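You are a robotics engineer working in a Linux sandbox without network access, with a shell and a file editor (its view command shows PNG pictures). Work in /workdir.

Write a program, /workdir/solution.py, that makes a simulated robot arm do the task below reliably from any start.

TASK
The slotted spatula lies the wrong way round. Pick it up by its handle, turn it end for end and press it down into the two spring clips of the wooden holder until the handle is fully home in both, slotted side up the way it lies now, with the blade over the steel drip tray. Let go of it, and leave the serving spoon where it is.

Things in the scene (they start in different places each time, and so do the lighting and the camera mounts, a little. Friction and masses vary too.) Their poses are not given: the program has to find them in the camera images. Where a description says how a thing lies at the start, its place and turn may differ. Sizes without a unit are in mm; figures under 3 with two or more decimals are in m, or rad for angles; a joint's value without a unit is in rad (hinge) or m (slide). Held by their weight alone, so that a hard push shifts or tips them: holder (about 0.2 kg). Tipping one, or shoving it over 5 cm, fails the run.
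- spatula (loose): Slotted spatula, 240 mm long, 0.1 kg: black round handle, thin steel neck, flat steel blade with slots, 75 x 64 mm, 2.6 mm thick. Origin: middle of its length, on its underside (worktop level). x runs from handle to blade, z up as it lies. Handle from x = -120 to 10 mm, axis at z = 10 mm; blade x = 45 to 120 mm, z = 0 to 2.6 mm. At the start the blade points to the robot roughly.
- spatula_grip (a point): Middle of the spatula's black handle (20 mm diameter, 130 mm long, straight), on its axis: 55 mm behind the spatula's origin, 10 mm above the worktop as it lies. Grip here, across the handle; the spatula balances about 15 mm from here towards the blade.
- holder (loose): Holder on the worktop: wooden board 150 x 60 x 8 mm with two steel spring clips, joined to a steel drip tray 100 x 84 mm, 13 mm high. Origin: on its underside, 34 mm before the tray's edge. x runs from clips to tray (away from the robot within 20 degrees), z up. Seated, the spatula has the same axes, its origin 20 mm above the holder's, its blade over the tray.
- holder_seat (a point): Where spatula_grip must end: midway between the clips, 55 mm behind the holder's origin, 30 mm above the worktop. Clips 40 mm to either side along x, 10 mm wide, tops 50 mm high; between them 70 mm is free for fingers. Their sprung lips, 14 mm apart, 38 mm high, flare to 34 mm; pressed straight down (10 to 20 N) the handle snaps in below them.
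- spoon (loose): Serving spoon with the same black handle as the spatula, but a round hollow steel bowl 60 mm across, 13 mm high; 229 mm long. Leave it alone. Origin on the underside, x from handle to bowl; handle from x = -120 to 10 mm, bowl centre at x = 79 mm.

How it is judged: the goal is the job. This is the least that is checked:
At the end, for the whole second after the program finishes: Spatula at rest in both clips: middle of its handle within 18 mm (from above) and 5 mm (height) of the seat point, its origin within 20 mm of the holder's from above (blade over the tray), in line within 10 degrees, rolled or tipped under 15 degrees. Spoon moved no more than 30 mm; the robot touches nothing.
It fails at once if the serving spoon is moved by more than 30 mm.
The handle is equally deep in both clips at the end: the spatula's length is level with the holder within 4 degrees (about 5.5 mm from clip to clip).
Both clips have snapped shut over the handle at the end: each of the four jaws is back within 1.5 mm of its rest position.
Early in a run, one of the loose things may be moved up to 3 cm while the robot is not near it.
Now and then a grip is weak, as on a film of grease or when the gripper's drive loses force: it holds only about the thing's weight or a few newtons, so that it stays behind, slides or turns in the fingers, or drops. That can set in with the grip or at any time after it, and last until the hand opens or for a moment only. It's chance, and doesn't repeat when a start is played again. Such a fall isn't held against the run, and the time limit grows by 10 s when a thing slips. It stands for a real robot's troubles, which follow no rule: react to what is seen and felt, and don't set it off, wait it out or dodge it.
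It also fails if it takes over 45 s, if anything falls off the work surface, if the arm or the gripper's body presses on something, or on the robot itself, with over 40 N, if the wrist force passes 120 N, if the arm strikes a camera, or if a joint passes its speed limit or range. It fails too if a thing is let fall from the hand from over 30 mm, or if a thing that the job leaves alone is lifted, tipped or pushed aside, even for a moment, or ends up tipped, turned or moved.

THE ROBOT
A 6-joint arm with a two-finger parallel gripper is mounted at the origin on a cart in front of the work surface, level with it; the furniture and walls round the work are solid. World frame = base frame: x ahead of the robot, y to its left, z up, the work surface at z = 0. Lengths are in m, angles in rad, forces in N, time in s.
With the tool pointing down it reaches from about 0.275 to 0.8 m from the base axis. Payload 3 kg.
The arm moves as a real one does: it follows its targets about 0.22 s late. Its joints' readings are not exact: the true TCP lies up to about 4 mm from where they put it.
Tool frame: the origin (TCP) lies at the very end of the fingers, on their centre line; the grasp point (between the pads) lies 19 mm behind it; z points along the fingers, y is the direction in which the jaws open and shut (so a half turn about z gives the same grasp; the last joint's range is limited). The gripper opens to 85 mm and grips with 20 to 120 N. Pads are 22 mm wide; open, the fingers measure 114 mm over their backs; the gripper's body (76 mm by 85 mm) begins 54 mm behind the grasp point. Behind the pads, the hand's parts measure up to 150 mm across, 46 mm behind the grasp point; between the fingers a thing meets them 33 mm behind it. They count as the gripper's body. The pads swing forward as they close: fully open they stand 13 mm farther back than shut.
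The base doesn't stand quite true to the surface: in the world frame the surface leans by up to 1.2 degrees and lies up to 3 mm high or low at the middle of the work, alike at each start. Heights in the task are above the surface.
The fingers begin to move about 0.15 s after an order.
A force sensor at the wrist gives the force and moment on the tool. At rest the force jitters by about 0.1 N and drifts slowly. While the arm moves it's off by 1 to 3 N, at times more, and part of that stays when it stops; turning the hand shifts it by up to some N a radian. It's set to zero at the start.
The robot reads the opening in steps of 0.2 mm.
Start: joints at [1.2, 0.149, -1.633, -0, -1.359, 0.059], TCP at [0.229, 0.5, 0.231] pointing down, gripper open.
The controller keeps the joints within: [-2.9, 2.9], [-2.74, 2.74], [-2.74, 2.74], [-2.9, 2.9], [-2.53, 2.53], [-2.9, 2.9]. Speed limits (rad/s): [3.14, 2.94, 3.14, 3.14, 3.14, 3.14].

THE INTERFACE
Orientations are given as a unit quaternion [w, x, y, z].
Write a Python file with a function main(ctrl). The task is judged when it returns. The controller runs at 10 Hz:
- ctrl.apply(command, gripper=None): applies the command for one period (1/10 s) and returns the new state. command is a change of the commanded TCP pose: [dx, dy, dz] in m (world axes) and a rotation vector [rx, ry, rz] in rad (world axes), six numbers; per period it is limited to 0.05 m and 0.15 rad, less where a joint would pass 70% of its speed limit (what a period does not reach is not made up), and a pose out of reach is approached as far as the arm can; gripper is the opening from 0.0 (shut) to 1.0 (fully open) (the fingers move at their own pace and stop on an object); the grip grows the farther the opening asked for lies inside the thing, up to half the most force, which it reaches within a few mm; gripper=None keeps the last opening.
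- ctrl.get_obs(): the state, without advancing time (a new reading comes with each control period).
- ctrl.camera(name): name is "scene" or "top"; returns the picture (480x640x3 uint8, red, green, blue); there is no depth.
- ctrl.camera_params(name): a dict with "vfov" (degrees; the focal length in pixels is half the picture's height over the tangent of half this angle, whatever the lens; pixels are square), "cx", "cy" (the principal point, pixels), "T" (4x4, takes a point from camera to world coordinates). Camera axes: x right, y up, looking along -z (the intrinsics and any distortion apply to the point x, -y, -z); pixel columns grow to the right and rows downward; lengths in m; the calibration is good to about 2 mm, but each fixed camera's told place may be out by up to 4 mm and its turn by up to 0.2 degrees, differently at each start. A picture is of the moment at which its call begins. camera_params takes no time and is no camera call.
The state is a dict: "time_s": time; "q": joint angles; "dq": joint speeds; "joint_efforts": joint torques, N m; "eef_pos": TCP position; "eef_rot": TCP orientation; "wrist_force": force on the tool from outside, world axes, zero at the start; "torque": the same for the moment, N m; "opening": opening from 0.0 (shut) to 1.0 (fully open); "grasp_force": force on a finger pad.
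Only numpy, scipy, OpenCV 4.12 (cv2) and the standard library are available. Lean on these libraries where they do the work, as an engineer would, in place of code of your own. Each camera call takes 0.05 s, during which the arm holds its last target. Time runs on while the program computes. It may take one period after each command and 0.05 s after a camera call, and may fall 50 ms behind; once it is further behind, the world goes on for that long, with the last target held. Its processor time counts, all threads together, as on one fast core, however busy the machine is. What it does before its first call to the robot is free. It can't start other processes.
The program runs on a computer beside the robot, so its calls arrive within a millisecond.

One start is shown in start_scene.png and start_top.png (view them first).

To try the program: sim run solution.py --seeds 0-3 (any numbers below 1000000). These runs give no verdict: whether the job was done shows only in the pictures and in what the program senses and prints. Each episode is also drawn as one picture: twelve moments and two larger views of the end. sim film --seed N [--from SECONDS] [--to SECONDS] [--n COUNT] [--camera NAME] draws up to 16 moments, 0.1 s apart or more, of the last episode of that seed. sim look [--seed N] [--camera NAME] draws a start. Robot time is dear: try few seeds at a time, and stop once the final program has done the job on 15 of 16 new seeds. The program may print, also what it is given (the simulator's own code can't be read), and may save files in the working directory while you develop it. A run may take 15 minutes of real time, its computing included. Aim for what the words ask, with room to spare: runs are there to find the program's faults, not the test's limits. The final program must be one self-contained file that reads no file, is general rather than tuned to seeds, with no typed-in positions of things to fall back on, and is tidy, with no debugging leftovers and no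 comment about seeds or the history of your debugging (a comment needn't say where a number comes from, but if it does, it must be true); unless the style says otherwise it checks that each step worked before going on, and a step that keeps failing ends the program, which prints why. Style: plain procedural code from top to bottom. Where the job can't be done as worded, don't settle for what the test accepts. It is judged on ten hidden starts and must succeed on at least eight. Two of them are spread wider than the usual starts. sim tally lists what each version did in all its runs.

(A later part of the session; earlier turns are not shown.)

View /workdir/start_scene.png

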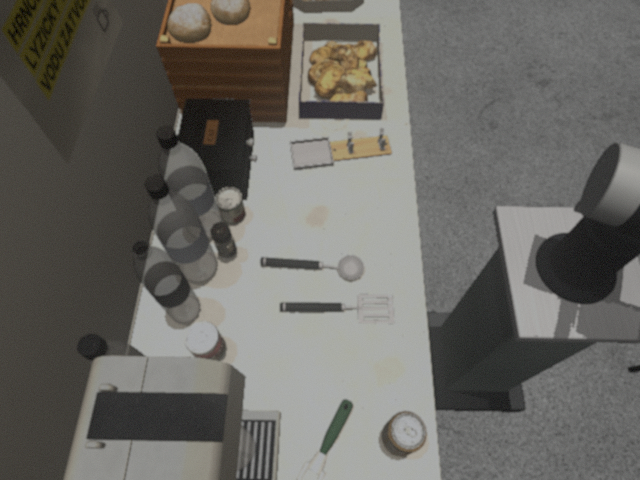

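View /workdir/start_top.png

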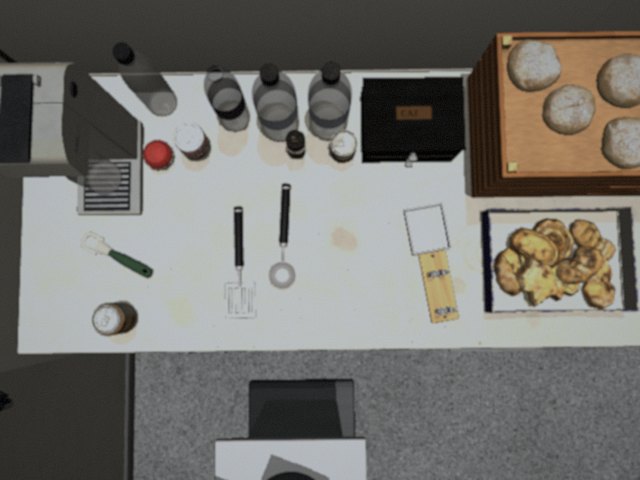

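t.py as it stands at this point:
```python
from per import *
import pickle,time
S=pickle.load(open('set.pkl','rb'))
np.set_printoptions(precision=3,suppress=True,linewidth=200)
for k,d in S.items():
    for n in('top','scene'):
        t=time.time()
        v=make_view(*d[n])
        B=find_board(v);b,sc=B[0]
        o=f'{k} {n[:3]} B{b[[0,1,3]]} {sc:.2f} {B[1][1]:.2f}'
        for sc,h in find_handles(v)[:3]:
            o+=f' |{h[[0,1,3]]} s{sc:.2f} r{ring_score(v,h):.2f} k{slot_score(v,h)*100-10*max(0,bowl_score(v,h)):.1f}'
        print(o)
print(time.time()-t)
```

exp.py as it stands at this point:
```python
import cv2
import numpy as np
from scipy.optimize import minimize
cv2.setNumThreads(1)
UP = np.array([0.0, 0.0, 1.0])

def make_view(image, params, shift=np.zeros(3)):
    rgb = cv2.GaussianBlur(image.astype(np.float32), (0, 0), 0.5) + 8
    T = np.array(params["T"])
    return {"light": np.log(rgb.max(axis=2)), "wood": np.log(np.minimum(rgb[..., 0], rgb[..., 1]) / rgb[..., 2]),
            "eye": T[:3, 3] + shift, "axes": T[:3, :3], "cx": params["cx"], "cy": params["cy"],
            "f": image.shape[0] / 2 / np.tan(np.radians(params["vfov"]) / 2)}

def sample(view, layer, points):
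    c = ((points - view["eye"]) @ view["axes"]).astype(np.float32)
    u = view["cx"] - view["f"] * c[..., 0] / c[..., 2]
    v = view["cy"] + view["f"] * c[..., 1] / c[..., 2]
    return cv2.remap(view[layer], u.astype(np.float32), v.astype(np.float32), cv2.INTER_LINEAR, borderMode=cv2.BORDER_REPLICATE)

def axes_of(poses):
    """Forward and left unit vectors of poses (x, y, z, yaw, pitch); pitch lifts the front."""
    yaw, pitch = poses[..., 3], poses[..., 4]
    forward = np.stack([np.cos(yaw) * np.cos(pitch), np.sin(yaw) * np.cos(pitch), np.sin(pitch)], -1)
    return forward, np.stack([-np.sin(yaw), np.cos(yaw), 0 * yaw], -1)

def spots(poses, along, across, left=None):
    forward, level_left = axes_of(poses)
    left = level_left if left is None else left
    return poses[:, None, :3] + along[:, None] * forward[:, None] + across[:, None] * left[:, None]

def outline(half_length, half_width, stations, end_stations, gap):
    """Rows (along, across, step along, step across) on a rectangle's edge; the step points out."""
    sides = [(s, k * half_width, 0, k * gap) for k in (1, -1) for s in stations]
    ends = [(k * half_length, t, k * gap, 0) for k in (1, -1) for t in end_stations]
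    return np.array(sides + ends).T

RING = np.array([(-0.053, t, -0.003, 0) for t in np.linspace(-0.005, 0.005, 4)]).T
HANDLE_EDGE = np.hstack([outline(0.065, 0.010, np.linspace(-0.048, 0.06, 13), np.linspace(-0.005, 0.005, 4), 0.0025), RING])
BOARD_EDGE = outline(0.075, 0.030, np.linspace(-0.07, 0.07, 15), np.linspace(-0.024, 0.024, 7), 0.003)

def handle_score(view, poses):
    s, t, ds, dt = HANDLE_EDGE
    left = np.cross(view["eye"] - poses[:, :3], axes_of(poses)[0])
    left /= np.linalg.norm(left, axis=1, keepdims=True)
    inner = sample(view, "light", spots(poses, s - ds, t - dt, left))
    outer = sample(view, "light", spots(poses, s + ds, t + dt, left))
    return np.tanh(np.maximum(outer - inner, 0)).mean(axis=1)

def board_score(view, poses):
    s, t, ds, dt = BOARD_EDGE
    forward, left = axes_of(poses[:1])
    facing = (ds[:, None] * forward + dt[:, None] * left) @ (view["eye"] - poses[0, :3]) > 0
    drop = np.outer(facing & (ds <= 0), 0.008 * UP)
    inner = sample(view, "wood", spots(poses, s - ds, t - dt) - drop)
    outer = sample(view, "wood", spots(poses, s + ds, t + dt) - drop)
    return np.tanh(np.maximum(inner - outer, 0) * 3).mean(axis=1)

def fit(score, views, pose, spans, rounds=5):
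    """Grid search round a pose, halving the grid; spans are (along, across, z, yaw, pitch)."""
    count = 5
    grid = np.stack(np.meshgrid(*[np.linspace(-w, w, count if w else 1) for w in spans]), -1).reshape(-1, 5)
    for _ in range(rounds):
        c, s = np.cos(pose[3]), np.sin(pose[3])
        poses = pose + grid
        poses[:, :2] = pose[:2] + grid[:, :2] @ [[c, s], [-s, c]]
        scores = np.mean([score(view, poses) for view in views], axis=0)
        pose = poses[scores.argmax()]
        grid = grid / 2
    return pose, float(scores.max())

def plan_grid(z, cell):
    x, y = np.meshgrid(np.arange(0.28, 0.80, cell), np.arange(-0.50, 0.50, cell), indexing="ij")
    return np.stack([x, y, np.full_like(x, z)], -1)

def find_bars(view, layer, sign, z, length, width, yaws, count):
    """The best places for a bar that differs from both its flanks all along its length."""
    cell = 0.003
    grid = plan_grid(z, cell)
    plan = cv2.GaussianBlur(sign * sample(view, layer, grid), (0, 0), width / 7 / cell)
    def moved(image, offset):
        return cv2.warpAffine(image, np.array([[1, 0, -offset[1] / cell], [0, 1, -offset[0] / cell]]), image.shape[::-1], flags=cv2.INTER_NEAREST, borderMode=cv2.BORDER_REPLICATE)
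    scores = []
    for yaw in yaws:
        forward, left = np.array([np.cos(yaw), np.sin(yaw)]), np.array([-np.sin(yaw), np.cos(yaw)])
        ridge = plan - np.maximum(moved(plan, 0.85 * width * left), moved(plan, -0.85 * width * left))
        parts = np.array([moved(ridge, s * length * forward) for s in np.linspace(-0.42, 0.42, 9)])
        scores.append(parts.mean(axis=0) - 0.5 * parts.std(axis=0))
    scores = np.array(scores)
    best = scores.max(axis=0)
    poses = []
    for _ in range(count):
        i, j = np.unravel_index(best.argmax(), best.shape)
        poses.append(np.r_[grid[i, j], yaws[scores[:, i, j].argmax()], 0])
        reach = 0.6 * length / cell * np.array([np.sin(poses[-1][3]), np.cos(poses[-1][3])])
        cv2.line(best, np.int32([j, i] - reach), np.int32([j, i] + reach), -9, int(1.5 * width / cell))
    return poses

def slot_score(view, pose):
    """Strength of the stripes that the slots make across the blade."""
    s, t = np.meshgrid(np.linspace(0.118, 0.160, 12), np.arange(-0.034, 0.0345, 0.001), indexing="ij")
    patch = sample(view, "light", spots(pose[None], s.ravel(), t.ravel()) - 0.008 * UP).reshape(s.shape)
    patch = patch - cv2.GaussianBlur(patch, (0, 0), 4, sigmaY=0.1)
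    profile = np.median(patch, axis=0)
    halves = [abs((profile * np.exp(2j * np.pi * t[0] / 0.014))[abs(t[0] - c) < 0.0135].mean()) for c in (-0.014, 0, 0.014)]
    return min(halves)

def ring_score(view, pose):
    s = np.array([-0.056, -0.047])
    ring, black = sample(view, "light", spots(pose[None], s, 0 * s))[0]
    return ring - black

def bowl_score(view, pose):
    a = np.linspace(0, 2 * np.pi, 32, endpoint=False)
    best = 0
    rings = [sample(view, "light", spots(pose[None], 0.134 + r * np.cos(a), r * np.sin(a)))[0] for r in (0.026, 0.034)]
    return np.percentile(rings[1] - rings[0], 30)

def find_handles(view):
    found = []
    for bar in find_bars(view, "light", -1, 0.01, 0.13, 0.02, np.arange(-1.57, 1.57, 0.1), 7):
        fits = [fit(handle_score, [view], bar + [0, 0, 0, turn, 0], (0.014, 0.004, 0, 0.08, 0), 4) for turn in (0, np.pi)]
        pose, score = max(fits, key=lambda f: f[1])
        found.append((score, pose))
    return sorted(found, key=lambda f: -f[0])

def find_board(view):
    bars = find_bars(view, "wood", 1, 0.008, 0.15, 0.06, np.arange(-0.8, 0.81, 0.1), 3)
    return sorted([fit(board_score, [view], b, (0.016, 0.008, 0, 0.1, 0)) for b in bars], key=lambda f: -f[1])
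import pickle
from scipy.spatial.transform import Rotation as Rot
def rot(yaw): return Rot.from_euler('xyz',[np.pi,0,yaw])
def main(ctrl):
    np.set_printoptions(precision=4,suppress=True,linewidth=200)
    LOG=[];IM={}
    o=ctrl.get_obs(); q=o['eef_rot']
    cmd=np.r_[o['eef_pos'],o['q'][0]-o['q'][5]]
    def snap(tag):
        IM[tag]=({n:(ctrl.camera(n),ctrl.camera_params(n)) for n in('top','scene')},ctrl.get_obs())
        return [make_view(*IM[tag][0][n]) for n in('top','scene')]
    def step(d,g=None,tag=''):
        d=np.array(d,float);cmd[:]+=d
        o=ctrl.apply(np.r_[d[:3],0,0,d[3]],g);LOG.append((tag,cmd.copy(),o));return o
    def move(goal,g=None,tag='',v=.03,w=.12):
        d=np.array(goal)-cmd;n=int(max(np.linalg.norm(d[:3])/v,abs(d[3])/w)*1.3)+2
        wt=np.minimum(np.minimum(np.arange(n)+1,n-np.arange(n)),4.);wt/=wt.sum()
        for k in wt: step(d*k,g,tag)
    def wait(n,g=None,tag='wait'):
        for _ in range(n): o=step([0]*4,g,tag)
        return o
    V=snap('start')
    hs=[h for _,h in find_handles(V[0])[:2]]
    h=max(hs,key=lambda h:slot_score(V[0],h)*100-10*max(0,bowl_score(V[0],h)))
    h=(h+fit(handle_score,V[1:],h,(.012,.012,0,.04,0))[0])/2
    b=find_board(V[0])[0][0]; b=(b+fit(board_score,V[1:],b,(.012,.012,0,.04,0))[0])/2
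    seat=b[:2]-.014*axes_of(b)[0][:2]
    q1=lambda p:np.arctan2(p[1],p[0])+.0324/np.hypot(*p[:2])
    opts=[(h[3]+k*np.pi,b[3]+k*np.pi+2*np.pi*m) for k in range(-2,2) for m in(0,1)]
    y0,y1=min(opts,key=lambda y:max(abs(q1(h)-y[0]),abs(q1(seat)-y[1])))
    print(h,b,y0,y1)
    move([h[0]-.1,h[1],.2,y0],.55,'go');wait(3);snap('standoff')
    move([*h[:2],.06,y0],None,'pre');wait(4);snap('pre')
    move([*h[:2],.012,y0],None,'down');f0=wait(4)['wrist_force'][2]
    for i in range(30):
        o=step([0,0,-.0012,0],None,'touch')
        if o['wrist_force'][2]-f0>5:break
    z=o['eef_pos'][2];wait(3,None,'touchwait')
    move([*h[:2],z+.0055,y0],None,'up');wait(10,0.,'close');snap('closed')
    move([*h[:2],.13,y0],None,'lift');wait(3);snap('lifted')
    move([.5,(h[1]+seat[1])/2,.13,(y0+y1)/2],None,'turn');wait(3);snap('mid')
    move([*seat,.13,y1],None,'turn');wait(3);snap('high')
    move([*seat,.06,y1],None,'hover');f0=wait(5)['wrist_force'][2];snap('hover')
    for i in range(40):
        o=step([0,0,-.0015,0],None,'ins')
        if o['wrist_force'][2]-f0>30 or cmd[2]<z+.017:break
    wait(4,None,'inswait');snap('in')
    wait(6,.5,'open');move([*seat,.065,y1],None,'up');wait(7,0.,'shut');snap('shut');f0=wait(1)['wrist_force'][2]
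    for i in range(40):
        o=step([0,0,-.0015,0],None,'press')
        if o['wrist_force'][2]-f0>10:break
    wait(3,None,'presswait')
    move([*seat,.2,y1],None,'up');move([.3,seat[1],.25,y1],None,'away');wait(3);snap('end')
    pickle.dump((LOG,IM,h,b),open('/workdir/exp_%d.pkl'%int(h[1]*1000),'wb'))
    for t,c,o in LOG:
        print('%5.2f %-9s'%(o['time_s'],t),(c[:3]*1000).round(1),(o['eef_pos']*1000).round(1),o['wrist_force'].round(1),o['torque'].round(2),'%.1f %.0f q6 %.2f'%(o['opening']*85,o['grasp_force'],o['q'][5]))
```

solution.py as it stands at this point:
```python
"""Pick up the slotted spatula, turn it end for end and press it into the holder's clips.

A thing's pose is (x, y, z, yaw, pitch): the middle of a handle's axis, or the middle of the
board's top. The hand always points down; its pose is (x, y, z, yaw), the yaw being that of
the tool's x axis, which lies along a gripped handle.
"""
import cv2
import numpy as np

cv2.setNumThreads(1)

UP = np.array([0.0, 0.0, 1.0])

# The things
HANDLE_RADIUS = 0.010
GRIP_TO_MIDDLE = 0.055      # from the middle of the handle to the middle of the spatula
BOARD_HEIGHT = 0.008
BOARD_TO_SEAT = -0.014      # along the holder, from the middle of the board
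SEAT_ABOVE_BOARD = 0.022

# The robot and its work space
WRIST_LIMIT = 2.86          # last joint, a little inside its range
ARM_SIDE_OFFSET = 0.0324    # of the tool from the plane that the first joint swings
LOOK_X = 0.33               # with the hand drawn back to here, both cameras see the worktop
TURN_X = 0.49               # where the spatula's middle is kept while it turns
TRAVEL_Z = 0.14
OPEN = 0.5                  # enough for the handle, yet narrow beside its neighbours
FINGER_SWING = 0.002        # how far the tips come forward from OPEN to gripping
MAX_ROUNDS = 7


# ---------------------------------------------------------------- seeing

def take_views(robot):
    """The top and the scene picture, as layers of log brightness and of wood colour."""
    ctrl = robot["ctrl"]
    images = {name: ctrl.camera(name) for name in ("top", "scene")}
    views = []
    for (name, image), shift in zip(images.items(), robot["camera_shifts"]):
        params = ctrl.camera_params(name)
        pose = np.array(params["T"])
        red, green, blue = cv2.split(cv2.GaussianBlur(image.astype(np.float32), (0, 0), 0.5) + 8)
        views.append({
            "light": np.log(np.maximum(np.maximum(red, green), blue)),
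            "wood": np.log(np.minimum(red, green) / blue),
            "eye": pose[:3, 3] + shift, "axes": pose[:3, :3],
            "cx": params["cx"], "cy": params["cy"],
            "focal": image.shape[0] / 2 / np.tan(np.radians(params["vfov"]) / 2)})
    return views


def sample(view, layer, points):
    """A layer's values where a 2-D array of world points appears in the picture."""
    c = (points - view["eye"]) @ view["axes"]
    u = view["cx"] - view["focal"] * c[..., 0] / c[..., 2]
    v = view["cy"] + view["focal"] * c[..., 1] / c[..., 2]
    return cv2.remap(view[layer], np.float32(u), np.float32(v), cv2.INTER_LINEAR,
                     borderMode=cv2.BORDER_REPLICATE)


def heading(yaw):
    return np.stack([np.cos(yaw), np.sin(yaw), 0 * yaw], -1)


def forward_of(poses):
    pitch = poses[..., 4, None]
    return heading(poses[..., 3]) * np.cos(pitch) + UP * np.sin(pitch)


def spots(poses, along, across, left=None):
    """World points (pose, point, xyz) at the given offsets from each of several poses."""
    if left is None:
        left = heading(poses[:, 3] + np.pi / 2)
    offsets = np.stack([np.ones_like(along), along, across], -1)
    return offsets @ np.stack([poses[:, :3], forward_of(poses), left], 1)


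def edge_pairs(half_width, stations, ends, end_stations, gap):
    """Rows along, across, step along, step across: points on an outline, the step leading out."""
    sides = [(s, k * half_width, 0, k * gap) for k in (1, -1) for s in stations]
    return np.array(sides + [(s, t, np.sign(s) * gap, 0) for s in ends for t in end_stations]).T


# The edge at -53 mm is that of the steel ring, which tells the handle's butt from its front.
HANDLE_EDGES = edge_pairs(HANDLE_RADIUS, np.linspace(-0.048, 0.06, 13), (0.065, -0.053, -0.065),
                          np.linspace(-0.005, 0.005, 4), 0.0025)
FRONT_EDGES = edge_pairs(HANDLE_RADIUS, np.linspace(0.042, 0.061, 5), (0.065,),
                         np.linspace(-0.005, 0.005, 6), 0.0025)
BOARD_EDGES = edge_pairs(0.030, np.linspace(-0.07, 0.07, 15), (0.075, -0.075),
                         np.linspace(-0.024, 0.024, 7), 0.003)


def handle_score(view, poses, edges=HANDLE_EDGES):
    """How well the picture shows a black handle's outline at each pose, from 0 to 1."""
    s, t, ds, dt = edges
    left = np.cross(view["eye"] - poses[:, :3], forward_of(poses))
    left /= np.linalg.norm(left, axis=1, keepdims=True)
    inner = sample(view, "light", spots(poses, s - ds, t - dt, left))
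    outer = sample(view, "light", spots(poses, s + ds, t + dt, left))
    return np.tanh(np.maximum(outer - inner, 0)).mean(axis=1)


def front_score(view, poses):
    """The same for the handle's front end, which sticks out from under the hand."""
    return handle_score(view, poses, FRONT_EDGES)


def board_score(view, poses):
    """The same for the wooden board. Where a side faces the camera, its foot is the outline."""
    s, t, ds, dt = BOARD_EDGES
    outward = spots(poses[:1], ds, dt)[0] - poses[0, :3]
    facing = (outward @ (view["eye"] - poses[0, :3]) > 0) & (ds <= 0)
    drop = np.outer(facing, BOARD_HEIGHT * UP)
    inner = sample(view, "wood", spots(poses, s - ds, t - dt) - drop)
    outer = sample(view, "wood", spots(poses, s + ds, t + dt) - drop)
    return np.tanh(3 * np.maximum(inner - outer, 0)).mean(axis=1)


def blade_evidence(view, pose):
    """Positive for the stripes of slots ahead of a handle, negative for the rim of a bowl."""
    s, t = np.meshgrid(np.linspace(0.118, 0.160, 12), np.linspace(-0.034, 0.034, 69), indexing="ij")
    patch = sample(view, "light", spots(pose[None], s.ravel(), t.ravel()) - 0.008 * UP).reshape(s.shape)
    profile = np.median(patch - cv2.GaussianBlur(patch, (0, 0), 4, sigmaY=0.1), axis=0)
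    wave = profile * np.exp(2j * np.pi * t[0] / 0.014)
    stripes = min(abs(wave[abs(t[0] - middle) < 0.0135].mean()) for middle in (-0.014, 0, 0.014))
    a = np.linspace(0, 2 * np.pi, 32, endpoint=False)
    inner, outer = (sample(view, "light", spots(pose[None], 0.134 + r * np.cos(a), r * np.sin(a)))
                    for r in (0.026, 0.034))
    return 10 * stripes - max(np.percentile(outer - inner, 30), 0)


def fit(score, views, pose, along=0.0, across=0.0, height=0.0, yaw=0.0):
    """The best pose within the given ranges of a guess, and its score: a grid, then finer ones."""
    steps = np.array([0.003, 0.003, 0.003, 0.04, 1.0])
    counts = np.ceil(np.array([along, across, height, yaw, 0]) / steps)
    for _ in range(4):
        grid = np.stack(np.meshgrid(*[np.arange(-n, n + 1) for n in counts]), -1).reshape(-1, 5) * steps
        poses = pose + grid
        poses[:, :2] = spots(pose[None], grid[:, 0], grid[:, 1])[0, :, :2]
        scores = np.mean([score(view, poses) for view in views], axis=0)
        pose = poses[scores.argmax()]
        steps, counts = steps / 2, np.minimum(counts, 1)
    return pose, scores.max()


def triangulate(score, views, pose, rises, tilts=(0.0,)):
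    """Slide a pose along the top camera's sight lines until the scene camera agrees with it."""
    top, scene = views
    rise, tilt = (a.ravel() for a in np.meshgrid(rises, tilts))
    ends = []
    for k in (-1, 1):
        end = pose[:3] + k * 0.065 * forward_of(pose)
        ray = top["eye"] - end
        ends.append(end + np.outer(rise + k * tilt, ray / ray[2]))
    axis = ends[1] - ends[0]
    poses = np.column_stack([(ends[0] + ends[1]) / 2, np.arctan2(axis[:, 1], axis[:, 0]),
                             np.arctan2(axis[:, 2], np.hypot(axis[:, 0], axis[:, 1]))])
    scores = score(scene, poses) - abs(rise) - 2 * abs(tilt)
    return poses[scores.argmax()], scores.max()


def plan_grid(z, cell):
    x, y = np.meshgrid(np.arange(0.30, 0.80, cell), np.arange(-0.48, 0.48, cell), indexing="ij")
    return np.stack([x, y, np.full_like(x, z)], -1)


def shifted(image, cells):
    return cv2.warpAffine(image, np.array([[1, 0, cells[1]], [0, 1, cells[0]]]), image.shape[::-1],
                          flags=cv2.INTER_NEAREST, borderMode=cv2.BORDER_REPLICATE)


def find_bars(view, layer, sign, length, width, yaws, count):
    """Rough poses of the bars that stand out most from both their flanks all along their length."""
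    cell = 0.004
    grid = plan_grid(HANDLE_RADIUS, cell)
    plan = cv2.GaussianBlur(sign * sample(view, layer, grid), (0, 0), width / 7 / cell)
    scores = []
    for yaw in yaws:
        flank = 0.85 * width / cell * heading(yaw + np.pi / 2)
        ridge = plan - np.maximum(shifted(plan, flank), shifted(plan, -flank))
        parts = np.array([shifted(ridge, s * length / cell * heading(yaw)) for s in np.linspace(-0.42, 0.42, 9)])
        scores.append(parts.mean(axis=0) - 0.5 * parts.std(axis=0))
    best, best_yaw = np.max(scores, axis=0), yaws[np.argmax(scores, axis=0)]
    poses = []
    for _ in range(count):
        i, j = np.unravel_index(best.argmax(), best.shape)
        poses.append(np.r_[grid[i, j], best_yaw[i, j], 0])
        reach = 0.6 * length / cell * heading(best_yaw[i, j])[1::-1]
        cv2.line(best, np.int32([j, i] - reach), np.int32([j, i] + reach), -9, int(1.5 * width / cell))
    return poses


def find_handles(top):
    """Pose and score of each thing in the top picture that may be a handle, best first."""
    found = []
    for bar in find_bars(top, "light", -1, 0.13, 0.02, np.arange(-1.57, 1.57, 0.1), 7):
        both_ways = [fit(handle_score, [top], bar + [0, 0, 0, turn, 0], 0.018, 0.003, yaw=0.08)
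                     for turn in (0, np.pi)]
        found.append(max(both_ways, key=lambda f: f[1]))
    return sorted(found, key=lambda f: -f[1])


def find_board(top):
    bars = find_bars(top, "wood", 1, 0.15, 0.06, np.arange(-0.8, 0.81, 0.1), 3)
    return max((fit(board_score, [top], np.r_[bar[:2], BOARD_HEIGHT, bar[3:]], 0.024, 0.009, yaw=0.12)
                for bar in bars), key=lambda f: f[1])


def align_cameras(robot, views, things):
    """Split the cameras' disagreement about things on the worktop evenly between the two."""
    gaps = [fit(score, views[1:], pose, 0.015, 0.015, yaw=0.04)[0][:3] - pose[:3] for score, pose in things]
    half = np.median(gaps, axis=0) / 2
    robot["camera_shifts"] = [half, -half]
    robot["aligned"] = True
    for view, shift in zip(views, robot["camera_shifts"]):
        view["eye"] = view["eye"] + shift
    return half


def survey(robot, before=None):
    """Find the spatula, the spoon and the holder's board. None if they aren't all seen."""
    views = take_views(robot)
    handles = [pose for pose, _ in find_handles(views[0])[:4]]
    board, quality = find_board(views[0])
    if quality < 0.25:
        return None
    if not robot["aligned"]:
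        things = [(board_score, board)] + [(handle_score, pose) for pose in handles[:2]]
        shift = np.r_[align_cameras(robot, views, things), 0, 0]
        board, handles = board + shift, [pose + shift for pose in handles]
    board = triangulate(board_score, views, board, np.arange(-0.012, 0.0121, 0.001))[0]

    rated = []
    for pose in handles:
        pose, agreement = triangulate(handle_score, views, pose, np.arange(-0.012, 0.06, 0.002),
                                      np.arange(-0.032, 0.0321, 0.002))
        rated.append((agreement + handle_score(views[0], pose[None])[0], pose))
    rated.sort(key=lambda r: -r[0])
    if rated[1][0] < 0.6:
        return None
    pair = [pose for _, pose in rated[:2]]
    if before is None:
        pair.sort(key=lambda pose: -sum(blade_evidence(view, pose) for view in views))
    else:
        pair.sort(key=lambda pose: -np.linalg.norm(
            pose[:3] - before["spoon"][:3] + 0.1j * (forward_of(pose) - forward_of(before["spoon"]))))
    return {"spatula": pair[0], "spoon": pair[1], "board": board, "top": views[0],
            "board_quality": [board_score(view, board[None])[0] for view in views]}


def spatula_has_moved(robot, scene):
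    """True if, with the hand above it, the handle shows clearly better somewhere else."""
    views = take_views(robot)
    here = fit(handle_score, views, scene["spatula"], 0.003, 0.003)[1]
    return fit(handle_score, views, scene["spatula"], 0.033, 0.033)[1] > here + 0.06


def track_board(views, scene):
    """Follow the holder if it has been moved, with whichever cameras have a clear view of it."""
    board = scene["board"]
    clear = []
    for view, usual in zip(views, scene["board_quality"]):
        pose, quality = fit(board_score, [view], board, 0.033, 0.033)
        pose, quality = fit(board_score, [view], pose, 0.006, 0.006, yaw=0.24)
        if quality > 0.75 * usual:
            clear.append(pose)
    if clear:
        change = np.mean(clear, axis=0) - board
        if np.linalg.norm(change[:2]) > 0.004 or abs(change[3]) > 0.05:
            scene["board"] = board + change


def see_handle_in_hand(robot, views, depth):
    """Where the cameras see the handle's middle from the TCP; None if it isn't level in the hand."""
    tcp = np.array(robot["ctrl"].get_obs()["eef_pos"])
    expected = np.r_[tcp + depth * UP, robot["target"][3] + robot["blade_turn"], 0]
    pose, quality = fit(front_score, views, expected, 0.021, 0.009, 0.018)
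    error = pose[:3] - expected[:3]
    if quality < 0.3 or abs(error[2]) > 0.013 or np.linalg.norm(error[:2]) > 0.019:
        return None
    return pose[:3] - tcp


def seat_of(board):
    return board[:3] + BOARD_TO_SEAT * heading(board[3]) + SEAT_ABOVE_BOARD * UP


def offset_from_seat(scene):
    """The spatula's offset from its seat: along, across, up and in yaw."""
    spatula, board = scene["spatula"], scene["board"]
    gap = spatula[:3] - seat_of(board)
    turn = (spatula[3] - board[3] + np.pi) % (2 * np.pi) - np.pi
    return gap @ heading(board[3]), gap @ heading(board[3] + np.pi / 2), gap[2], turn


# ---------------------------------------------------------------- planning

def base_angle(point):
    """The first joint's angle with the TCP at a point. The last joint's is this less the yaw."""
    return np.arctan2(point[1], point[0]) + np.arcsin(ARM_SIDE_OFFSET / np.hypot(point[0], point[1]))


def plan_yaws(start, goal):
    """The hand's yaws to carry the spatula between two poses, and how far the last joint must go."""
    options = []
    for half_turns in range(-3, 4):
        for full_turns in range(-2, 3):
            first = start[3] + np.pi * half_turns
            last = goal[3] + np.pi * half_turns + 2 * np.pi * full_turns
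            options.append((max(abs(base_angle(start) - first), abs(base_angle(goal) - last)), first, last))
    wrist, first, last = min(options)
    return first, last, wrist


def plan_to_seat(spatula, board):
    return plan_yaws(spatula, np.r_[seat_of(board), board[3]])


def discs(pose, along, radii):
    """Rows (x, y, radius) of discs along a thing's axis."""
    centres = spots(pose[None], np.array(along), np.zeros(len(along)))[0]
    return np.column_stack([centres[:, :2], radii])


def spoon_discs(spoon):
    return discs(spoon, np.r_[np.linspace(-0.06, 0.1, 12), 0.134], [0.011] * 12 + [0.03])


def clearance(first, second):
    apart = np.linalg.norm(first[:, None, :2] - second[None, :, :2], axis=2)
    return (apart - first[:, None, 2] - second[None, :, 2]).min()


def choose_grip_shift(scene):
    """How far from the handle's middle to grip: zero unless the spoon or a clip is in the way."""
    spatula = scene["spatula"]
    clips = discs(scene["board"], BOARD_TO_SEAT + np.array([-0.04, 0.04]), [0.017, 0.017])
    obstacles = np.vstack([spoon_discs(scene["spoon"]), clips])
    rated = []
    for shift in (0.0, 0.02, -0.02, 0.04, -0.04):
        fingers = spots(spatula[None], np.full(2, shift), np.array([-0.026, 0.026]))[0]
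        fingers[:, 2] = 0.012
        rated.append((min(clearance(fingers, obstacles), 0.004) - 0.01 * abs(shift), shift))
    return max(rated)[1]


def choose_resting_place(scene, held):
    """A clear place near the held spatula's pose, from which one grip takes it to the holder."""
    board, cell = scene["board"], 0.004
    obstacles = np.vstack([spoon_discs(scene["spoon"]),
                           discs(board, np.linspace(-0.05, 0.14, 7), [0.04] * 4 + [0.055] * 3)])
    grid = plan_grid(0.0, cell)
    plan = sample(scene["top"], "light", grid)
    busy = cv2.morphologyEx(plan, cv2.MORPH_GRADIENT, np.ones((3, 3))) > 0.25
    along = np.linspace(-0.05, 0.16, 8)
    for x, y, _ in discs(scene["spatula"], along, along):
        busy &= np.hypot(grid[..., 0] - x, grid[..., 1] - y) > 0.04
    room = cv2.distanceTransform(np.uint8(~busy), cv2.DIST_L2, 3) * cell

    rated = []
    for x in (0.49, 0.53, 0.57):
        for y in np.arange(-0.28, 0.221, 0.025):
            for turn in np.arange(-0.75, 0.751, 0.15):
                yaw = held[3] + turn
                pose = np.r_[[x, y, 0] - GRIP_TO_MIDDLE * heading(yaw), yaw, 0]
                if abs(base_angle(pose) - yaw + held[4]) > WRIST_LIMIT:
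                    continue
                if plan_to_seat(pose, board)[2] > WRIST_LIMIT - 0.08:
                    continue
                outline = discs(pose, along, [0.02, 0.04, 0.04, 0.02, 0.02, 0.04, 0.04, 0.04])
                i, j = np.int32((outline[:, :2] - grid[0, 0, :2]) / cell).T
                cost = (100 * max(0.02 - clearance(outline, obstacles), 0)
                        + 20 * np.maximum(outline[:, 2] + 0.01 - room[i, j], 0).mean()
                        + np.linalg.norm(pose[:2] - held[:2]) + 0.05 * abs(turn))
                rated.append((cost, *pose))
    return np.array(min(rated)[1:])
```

```bash
cd /workdir; python3 - <<'E'
s=open('solution.py').read()
a=s.index("def choose_resting_place")
s=s[:a]+'''def choose_resting_place(scene, hand, grip):
    """The hand's pose to lay the spatula in a clear place, from where one grip gets it seated."""
    board, cell = scene["board"], 0.004
    obstacles = np.vstack([spoon_discs(scene["spoon"]),
                           discs(board, np.linspace(-0.05, 0.14, 7), [0.04] * 4 + [0.055] * 3)])
    along = np.linspace(-0.05, 0.16, 8)
    radii = np.array([0.02, 0.04, 0.04, 0.02, 0.02, 0.04, 0.04, 0.04])  # fingers included
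    grid = plan_grid(0.0, cell)
    busy = cv2.morphologyEx(sample(scene["top"], "light", grid), cv2.MORPH_GRADIENT, np.ones((3, 3))) > 0.25
    for x, y, radius in discs(scene["spatula"], along, radii):
        busy &= np.hypot(grid[..., 0] - x, grid[..., 1] - y) > radius + 0.01
    room = cv2.distanceTransform(np.uint8(~busy), cv2.DIST_L2, 3) * cell

    rated = []
    for x, y, turn in itertools.product((0.49, 0.53, 0.57), np.arange(-0.28, 0.221, 0.025),
                                        np.arange(-0.75, 0.751, 0.15)):
        yaw = hand[3] + turn
        forward = heading(yaw + grip["turn"])
        pose = np.r_[[x, y, 0] - GRIP_TO_MIDDLE * forward, yaw + grip["turn"], 0]
        spot = pose[:3] + grip["shift"] * forward
        if abs(base_angle(spot) - yaw) > WRIST_LIMIT or plan_to_seat(pose, board)[2] > WRIST_LIMIT - 0.08:
            continue
        outline = discs(pose, along, radii)
        i, j = np.int32((outline[:, :2] - grid[0, 0, :2]) / cell).T
        cost = (100 * max(0.02 - clearance(outline, obstacles), 0)
                + 20 * np.maximum(radii + 0.01 - room[i, j], 0).mean()
                + np.linalg.norm(spot[:2] - hand[:2]) + 0.05 * abs(turn))
        rated.append((cost, spot[0], spot[1], TRAVEL_Z, yaw))
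    return np.array(min(rated)[1:])


# ---------------------------------------------------------------- moving

def step(robot, pose, gripper=None):
    """Make a pose the hand's target for one period, keeping the last joint within its range."""
    pose = np.array(pose)
    pose[3] = np.clip(pose[3], base_angle(pose) - WRIST_LIMIT, base_angle(pose) + WRIST_LIMIT)
    change = pose - robot["target"]
    robot["target"] = pose
    return robot["ctrl"].apply([*change[:3], 0, 0, change[3]], gripper)


def wait(robot, periods, gripper=None):
    for _ in range(periods):
        obs = step(robot, robot["target"], gripper)
    return obs


def settle(robot, tolerance):
    """Wait until the hand has caught up with its target."""
    for _ in range(12):
        obs = wait(robot, 1)
        if np.linalg.norm(obs["eef_pos"] - robot["target"][:3]) < tolerance and abs(obs["dq"]).max() < 0.05:
            break
    return obs


def above(pose, z):
    return np.array([pose[0], pose[1], z, pose[3]])


def is_holding(obs):
    return 0.012 < obs["opening"] * 0.085 < 0.026


def move(robot, waypoints, carrying=False, gripper=None):
    """Go through hand poses on one smooth ramp. False, at once, if what is carried gets lost."""
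    path = np.array([robot["target"], *waypoints])
    legs = np.diff(path, axis=0)
    swing = np.diff([base_angle(pose) for pose in path])
    periods = np.max([np.linalg.norm(legs[:, :3], axis=1) / (0.03 if carrying else 0.045),
                      abs(legs[:, 3]) / 0.145, abs(swing) / 0.11, abs(swing - legs[:, 3]) / 0.19], axis=0)
    marks = np.r_[0, np.cumsum(periods + 1e-6)]
    count = int(np.ceil(marks[-1])) + 2
    pace = np.minimum(np.minimum(np.arange(count) + 1, count - np.arange(count)), 3)
    for mark in np.cumsum(pace) / pace.sum() * marks[-1]:
        obs = step(robot, [np.interp(mark, marks, column) for column in path.T], gripper)
        if carrying and not is_holding(obs):
            return False
    return True


def lower(robot, stages, limit):
    """Go down through (height, speed) stages. The height at which the force met the limit, or None."""
    rest = robot["ctrl"].get_obs()["wrist_force"][2]
    heights = [robot["target"][2]]
    for floor, speed in stages:
        while heights[-1] > floor:
            heights.append(max(heights[-1] - speed * 0.1, floor))
    for z in heights[1:] + heights[-1:] * 3:
        obs = step(robot, above(robot["target"], z))
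        if obs["wrist_force"][2] - rest > limit:
            return obs["eef_pos"][2]
    return None


def back_off(robot, contact, gap):
    """Rise a small gap from a contact. The joints stick, so the target first leads by more."""
    for _ in range(8):
        if step(robot, above(robot["target"], contact + gap + 0.004))["eef_pos"][2] > contact + 0.0005:
            break
    step(robot, above(robot["target"], contact + gap))


def draw_back(robot, y, yaw):
    """Rise, and pull the hand out of the cameras' way."""
    hand = robot["target"]
    height = max(hand[2], TRAVEL_Z + 0.02)
    move(robot, [above(hand, height), [LOOK_X, y, TRAVEL_Z + 0.02, yaw]], gripper=OPEN)
    wait(robot, 3)


# ---------------------------------------------------------------- the steps of the job

def pick_up(robot, scene):
    """Grip the handle and lift it. Returns how it is held, or None."""
    spatula = scene["spatula"]
    shift = choose_grip_shift(scene)
    flat = spatula[2] < HANDLE_RADIUS + 0.013 and abs(spatula[4]) < 0.12
    spot = spatula[:3] + shift * forward_of(spatula)
    yaw, _, wrist = plan_to_seat(spatula, scene["board"])
    direct = flat and shift == 0 and wrist <= WRIST_LIMIT
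    if not direct:
        yaw += np.pi * np.round((base_angle(spot) - yaw) / np.pi)
    hand = np.r_[spot, yaw]
    move(robot, [above(hand, TRAVEL_Z), above(hand, spot[2] + 0.03)], gripper=OPEN)
    settle(robot, 0.003)
    if spatula_has_moved(robot, scene):
        print("The spatula has been moved.")
        return None

    # The handle is thin, so the fingertips feel for the worktop rather than trust its height.
    floor = spot[2] - (0.028 if flat else 0.012)
    contact = lower(robot, [(spot[2] - 0.003, 0.04), (floor, 0.014)], 5.0)
    if contact is not None:
        if contact > spot[2] - 0.002:
            print("The fingers met something above the handle's axis.")
            return None
        back_off(robot, contact, FINGER_SWING + 0.002)
        if flat:
            robot["worktop"] = contact + FINGER_SWING

    obs = wait(robot, 6, gripper=0.0)
    if is_holding(obs) and obs["grasp_force"] < 25:
        print("The grip is weak; gripping again.")
        wait(robot, 4, gripper=OPEN)
        obs = wait(robot, 6, gripper=0.0)
    depth = robot["worktop"] + HANDLE_RADIUS - obs["eef_pos"][2] if flat else HANDLE_RADIUS
    if not (is_holding(obs) and move(robot, [above(hand, TRAVEL_Z)], carrying=True)):
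        print("The spatula did not come up with the hand.")
        return None
    return {"direct": direct, "turn": spatula[3] - yaw, "shift": shift, "depth": depth}


def lay_down(robot, scene, grip):
    """Put the spatula flat on the worktop, turned so that a new grip can take it to the holder."""
    hand = choose_resting_place(scene, robot["target"], grip)
    height = robot["worktop"] + HANDLE_RADIUS - grip["depth"]
    if not move(robot, [hand, above(hand, height + 0.025)], carrying=True):
        print("The spatula slipped on the way to being laid down.")
        return
    settle(robot, 0.005)
    contact = lower(robot, [(height + 0.008, 0.04), (height - 0.006, 0.02)], 12.0)
    if contact is not None:
        back_off(robot, contact, 0.001)
    wait(robot, 4, gripper=OPEN)


def turn_round(robot, scene, grip):
    """Turn the spatula about its middle, clear of the back of the worktop, ending level with the seat."""
    hand = robot["target"]
    seat = seat_of(scene["board"])
    yaw = plan_to_seat(scene["spatula"], scene["board"])[1]
    start = hand[:3] + GRIP_TO_MIDDLE * heading(hand[3] + grip["turn"])
    end_y = seat[1] + GRIP_TO_MIDDLE * np.sin(scene["board"][3])
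    waypoints = []
    for share in np.linspace(0.1, 1, 10):
        now = hand[3] + share * (yaw - hand[3])
        middle = np.array([np.interp(share, [0, 0.3], [start[0], TURN_X]),
                           np.interp(share, [0, 1], [start[1], end_y]), TRAVEL_Z])
        waypoints.append(np.r_[middle - GRIP_TO_MIDDLE * heading(now + grip["turn"]), now])
    return move(robot, waypoints, carrying=True) and is_holding(settle(robot, 0.003))


def put_in_clips(robot, scene, grip, handle):
    """Press the held handle, seen at an offset from the TCP, into the clips, and let go of it."""
    board = scene["board"]
    yaw = board[3] - grip["turn"]
    yaw += 2 * np.pi * np.round((robot["target"][3] - yaw) / (2 * np.pi))
    seated = np.r_[seat_of(board) - handle, yaw]
    if not (move(robot, [above(seated, TRAVEL_Z - 0.02), above(seated, seated[2] + 0.04)], carrying=True)
            and is_holding(settle(robot, 0.0015))):
        print("The spatula slipped on the way to the clips.")
        return None
    contact = lower(robot, [(seated[2] + 0.02, 0.03), (seated[2] - 0.002, 0.015)], 26.0)
    if contact is not None:
        back_off(robot, contact, 0.001)
    held = is_holding(robot["ctrl"].get_obs())
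    wait(robot, 4, gripper=OPEN)
    return seated + [0, 0, grip["depth"], 0] if held else None


def press_home(robot, seat):
    """Push on the handle between the clips with the shut fingertips, which needs no friction.

    True if the handle bottoms out at the height of the seat.
    """
    home = seat[2] + HANDLE_RADIUS
    move(robot, [above(robot["target"], max(robot["target"][2], home + 0.03)), above(seat, home + 0.03)])
    wait(robot, 5, gripper=0.0)
    contact = lower(robot, [(home + 0.005, 0.035), (home - 0.012, 0.01)], 24.0)
    move(robot, [above(seat, home + 0.03)])
    return contact is not None and abs(contact - home) < 0.007


def carry_to_holder(robot, scene, grip):
    """Take the held spatula into the clips. True if it was felt to go home."""
    track_board(take_views(robot), scene)
    if plan_to_seat(scene["spatula"], scene["board"])[2] > WRIST_LIMIT + 0.02:
        print("The holder has been moved out of this grip's reach.")
        lay_down(robot, scene, grip)
        return False
    if not turn_round(robot, scene, grip):
        print("The spatula slipped during the turn.")
        return False
    views = take_views(robot)
    track_board(views, scene)
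    handle = see_handle_in_hand(robot, views, grip)
    if handle is None:
        print("The spatula has shifted in the fingers.")
        lay_down(robot, scene, grip)
        return False
    seat = put_in_clips(robot, scene, grip, handle)
    return seat is not None and press_home(robot, seat)


def main(ctrl):
    obs = ctrl.get_obs()
    robot = {"ctrl": ctrl, "target": np.r_[obs["eef_pos"], obs["q"][0] - obs["q"][5]],
             "camera_shifts": np.zeros((2, 3)), "aligned": False, "worktop": 0.0}
    scene = survey(robot)
    felt_home = False
    for _ in range(MAX_ROUNDS):
        hand = robot["target"]
        if scene is None or hand[0] > LOOK_X:
            draw_back(robot, np.clip(hand[1], -0.3, 0.3), hand[3])
        else:
            draw_back(robot, scene["spatula"][1], plan_to_seat(scene["spatula"], scene["board"])[0])
        seen = survey(robot, scene)
        if seen is None:
            print("The spatula, the spoon and the holder are not all to be seen.")
            continue
        scene = seen

        along, across, up, turn = offset_from_seat(scene)
        if abs(along) < 0.025 and abs(across) < 0.009 and abs(turn) < 0.15 and up > -0.01:
            if felt_home and abs(up) < 0.008:
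                print(f"The spatula is home in both clips, {1000 * along:+.0f} mm from the seat along the holder.")
                return
            print("The handle lies in the clips but isn't known to be home.")
            seat = seat_of(scene["board"])
            yaw = scene["board"][3]
            seat = np.r_[seat, yaw + np.pi * np.round((base_angle(seat) - yaw) / np.pi)]
            move(robot, [above(seat, TRAVEL_Z)])
            felt_home = press_home(robot, seat)
            continue

        felt_home = False
        grip = pick_up(robot, scene)
        if grip is None:
            wait(robot, 3, gripper=OPEN)
        elif grip["direct"]:
            felt_home = carry_to_holder(robot, scene, grip)
        else:
            lay_down(robot, scene, grip)
    print(f"Giving up: the spatula is not in the clips after {MAX_ROUNDS} rounds.")
'''
s=s.replace("import cv2\n","import itertools\n\nimport cv2\n",1)
s=s.replace("def see_handle_in_hand(robot, views, depth)","def see_handle_in_hand(robot, views, grip)").replace('tcp + depth * UP, robot["target"][3] + robot["blade_turn"]','tcp + grip["depth"] * UP, robot["target"][3] + grip["turn"]')
open('solution.py','w').write(s)
E
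cat > hook.py <<'E'

# ---- development wrapper
import pickle, functools, time as _t
np.set_printoptions(precision=4, suppress=True, linewidth=200)
_LOG=[];_IM={};_tag=['']
class _P:
    def __init__(s,c): s.c=c; s.cur={}
    def get_obs(s): return s.c.get_obs()
    def camera_params(s,n): return s.c.camera_params(n)
    def camera(s,n):
        im=s.c.camera(n); s.cur[n]=(im,s.c.camera_params(n))
        if n=='scene': _IM['%d%s'%(len(_IM),_tag[-1][:8])]=(dict(s.cur),s.c.get_obs())
        return im
    def apply(s,a,g=None):
        o=s.c.apply(a,g); _LOG.append(('/'.join(t[:9] for t in _tag[-2:]),np.array(a),o)); return o
def _wrap(name,show):
    f=globals()[name]
    def w(*a,**k):
        _tag.append(name); r=f(*a,**k); _tag.pop()
        if show: print(' %5.1f %s'%(_C[0].get_obs()['time_s'],name),show(r,a))
        return r
    globals()[name]=w
_C=[]
_R=lambda r,a:r
for n,s in dict(survey=lambda r,a:r and ('spat',r['spatula'],'spoon',r['spoon'],'board',r['board'],np.round(offset_from_seat(r),4)),
    pick_up=lambda r,a:r and {k:round(float(v),4) for k,v in r.items()},lay_down=lambda r,a:a[0]['target'],turn_round=_R,put_in_clips=_R,press_home=_R,lower=lambda r,a:r and round(r,4),
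    see_handle_in_hand=_R,spatula_has_moved=None,track_board=lambda r,a:a[1]['board'],align_cameras=_R,draw_back=None,back_off=None,settle=None,carry_to_holder=None).items(): _wrap(n,s)
_main=main
def main(ctrl):
    _C.append(ctrl)
    try: _main(_P(ctrl))
    finally:
        k='%d'%(abs(ctrl.camera_params('top')['T'][0][3]*1e7)%10000)
        print('log',k); pickle.dump((_LOG,_IM),open('/workdir/logs/%s.pkl'%k,'wb'))
E
cat > lg.py <<'E'
import pickle,sys,numpy as np
np.set_printoptions(suppress=True,linewidth=200)
L=pickle.load(open(f'logs/{sys.argv[1]}.pkl','rb'))[0];a,b=map(float,sys.argv[2:4])
c=np.array([229.05,499.78,230.75])
for t,d,o in L:
    c+=d[:3]*1000
    if a<=o['time_s']<=b: print('%5.2f %-19s'%(o['time_s'],t),c.round(1),(o['eef_pos']*1000).round(1),o['wrist_force'].round(1),o['torque'].round(2),'%.1f %.0f q6 %.2f'%(o['opening']*85,o['grasp_force'],o['q'][5]))
E
cat > t.py <<'E'
import pickle,time,numpy as np,solution as S
D=pickle.load(open('set.pkl','rb'))
np.set_printoptions(precision=3,suppress=True,linewidth=200)
class C:
    def __init__(s,d):s.d=d
    def camera(s,n):return s.d[n][0]
    def camera_params(s,n):return s.d[n][1]
for k,d in D.items():
    r=dict(ctrl=C(d),camera_shifts=np.zeros((2,3)),aligned=False)
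    t=time.time();sc=S.survey(r);t=time.time()-t
    if sc is None: print(k,None);continue
    f,l,w=S.plan_to_seat(sc['spatula'],sc['board']);e=''
    if w>S.WRIST_LIMIT:
        f+=np.pi*np.round((S.base_angle(sc['spatula'])-f)/np.pi)
        t2=time.time();e=S.choose_resting_place(sc,np.r_[sc['spatula'][:3],f],dict(turn=sc['spatula'][3]-f,shift=0)),round(f,2),round(time.time()-t2,2)
    print(k,sc['spatula'],sc['spoon'][[1,2,4]],sc['board'][:4],S.choose_grip_shift(sc),'%.2f t%.2f'%(w,t),e)
E
mkdir -p logs; python3 t.py
```

```text
0 [ 0.632  0.073  0.01  -2.957  0.   ] [0.178 0.01  0.   ] [ 0.498 -0.266  0.007 -0.29 ] 0.0 2.99 t0.40 (array([ 0.623,  0.081,  0.14 , -0.265]), np.float64(0.19), 0.49)
1 [ 0.529 -0.323  0.002 -3.142  0.   ] [0.214 0.01  0.   ] [ 0.428 -0.125  0.007  0.255] 0.0 2.65 t0.39 
2 [ 0.626 -0.064  0.01   2.828  0.031] [-0.253  0.004  0.   ] [ 0.475  0.224  0.018 -0.25 ] 0.0 2.37 t0.35 
3 [ 0.623 -0.243  0.004  2.66   0.03 ] [0.146 0.01  0.   ] [ 0.502 -0.07   0.008  0.05 ] 0.0 2.98 t0.27 (array([ 0.625, -0.249,  0.14 ,  0.118]), np.float64(-0.48), 0.36)
4 [ 0.606 -0.048  0.01   2.942  0.   ] [-0.213  0.008  0.   ] [ 0.551  0.226  0.016 -0.255] 0.0 2.43 t0.19 
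5 [ 0.567  0.258  0.012 -3.139  0.031] [-0.07   0.006  0.031] [ 0.498 -0.215  0.007 -0.13 ] 0.0 2.67 t0.17 
6 [0.685 0.152 0.01  3.077 0.   ] [-0.027  0.01   0.   ] [ 0.426 -0.333  0.009 -0.08 ] 0.0 2.61 t0.20 
7 [ 0.606  0.119  0.01  -2.962  0.   ] [0.213 0.012 0.   ] [ 0.448 -0.21   0.003 -0.165] 0.0 2.93 t0.25 (array([0.614, 0.127, 0.14 , 0.63 ]), np.float64(0.18), 0.3)
8 [ 0.591 -0.151  0.008  2.977  0.   ] [-0.056  0.01   0.   ] [0.45  0.151 0.019 0.175] 0.0 2.92 t0.16 (array([ 0.583, -0.14 ,  0.14 ,  0.285]), np.float64(-0.16), 0.26)
9 [ 0.622 -0.038  0.008 -3.046  0.031] [0.163 0.01  0.031] [ 0.45  -0.234  0.007  0.17 ] 0.0 2.54 t0.17 
10 [ 0.54  -0.045  0.01  -2.827  0.   ] [0.177 0.014 0.   ] [ 0.494 -0.247  0.007 -0.21 ] 0.0 2.80 t0.26 
11 [ 0.651 -0.132  0.008  2.871  0.031] [-0.034  0.01   0.   ] [ 0.477  0.189  0.015 -0.29 ] 0.0 2.39 t0.22 
12 [ 0.648 -0.032  0.008  2.927  0.   ] [0.239 0.01  0.   ] [ 0.465 -0.103  0.011 -0.195] 0.0 2.93 t0.25 (array([ 0.621,  0.   ,  0.14 , -0.365]), np.float64(-0.21), 0.39)
13 [ 0.551 -0.019  0.008  2.838  0.031] [0.213 0.012 0.   ] [ 0.54  -0.205  0.008 -0.145] 0.0 2.81 t0.18 
14 [ 0.577 -0.327  0.004 -2.957  0.   ] [0.15  0.01  0.031] [ 0.474 -0.082  0.01   0.21 ] 0.0 2.49 t0.18 
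15 [ 0.601 -0.107  0.004  3.097  0.   ] [0.014 0.01  0.   ] [ 0.618  0.202  0.015 -0.255] 0.0 2.51 t0.19 
16 [ 0.555  0.066  0.01  -2.896 -0.062] [ 0.172  0.016 -0.031] [ 0.47 -0.24  0.   -0.09] 0.0 2.81 t0.24 
17 [ 0.543 -0.357  0.004  3.002  0.   ] [-0.05  0.01  0.  ] [ 0.549  0.153  0.014 -0.08 ] 0.0 2.72 t0.20 
18 [ 0.626 -0.35   0.004 -3.087  0.   ] [-0.04  0.01  0.  ] [ 0.559  0.086  0.014 -0.255] 0.0 2.62 t0.22 
19 [ 0.637 -0.21   0.006 -2.868 -0.031] [ 0.163  0.01  -0.031] [ 0.491 -0.014  0.008 -0.265] 0.0 2.60 t0.25 
20 [ 0.597 -0.148  0.01  -2.732  0.   ] [-0.048  0.01   0.   ] [0.518 0.202 0.015 0.01 ] 0.0 2.54 t0.25 
21 [0.637 0.239 0.014 2.827 0.   ] [0.022 0.01  0.   ] [ 0.445 -0.255  0.005 -0.245] 0.0 2.42 t0.27 
22 [ 0.691  0.131  0.016 -2.917  0.   ] [-0.034  0.01   0.031] [ 0.516 -0.184  0.005  0.145] 0.0 2.70 t0.22 
23 [0.542 0.097 0.01  3.012 0.   ] [-0.22   0.006  0.   ] [ 0.516  0.239  0.013 -0.235] 0.0 2.40 t0.26 
24 [ 0.638 -0.09   0.01   2.483  0.031] [-0.253  0.006  0.061] [0.474 0.163 0.014 0.005] 0.0 2.57 t0.30 
25 [ 0.542 -0.002  0.01  -2.822  0.   ] [0.136 0.01  0.   ] [ 0.523 -0.234  0.005 -0.075] 0.0 2.84 t0.30 
26 [ 0.56  -0.178  0.004  2.87   0.031] [0.134 0.01  0.031] [ 0.468 -0.005  0.011  0.145] 0.0 3.05 t0.25 (array([ 0.584, -0.17 ,  0.14 ,  0.178]), np.float64(-0.27), 0.45)
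27 [0.554 0.003 0.01  3.024 0.031] [-0.225  0.004  0.   ] [ 0.484  0.177  0.013 -0.11 ] 0.0 2.60 t0.28 
28 [ 0.561 -0.278  0.    -2.922  0.   ] [0.21 0.01 0.  ] [ 0.552  0.083  0.009 -0.285] 0.0 2.51 t0.23 
29 [ 0.583 -0.043  0.01   2.912  0.   ] [-0.25   0.004  0.   ] [ 0.51   0.079  0.011 -0.14 ] 0.0 2.78 t0.22 
30 [0.567 0.249 0.018 2.772 0.   ] [-0.019  0.01   0.   ] [ 0.513 -0.332  0.004  0.055] 0.0 2.31 t0.23 
31 [ 0.645 -0.194  0.01   2.502  0.   ] [ 0.203  0.024 -0.031] [ 0.456 -0.283  0.007 -0.01 ] 0.0 2.64 t0.23 
32 [ 0.598 -0.316  0.002  2.762  0.03 ] [-0.015  0.01  -0.031] [ 0.495  0.186  0.012 -0.11 ] 0.0 2.60 t0.24 
33 [ 0.587 -0.082  0.008  2.777  0.   ] [0.206 0.016 0.   ] [ 0.447 -0.301  0.005 -0.15 ] 0.0 2.75 t0.27 
34 [ 0.573 -0.106  0.008 -3.072  0.   ] [-0.027  0.01   0.   ] [0.486 0.176 0.012 0.145] 0.0 2.87 t0.27 (array([ 0.584, -0.118,  0.14 ,  0.22 ]), np.float64(0.07), 0.42)
35 [ 0.598  0.092  0.01  -2.937  0.   ] [-0.096  0.006  0.031] [ 0.449 -0.25   0.005  0.255] 0.0 2.42 t0.27 
100 [ 0.626 -0.064  0.01   2.823  0.031] [-0.253  0.004  0.   ] [ 0.475  0.224  0.018 -0.245] 0.0 2.38 t0.27 
101 [ 0.632  0.073  0.008 -2.952  0.   ] [0.178 0.01  0.   ] [ 0.498 -0.266  0.007 -0.29 ] 0.0 2.99 t0.28 (array([ 0.623,  0.081,  0.14 , -0.26 ]), np.float64(0.19), 0.47)
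102 [ 0.623 -0.243  0.006  2.66   0.031] [0.145 0.01  0.031] [ 0.502 -0.071  0.009  0.05 ] 0.0 2.98 t0.28 (array([ 0.625, -0.249,  0.14 ,  0.118]), np.float64(-0.48), 0.5)
103 [ 0.528 -0.322  0.002 -3.142  0.   ] [0.214 0.01  0.   ] [ 0.427 -0.124  0.007  0.255] 0.0 2.65 t0.29
```

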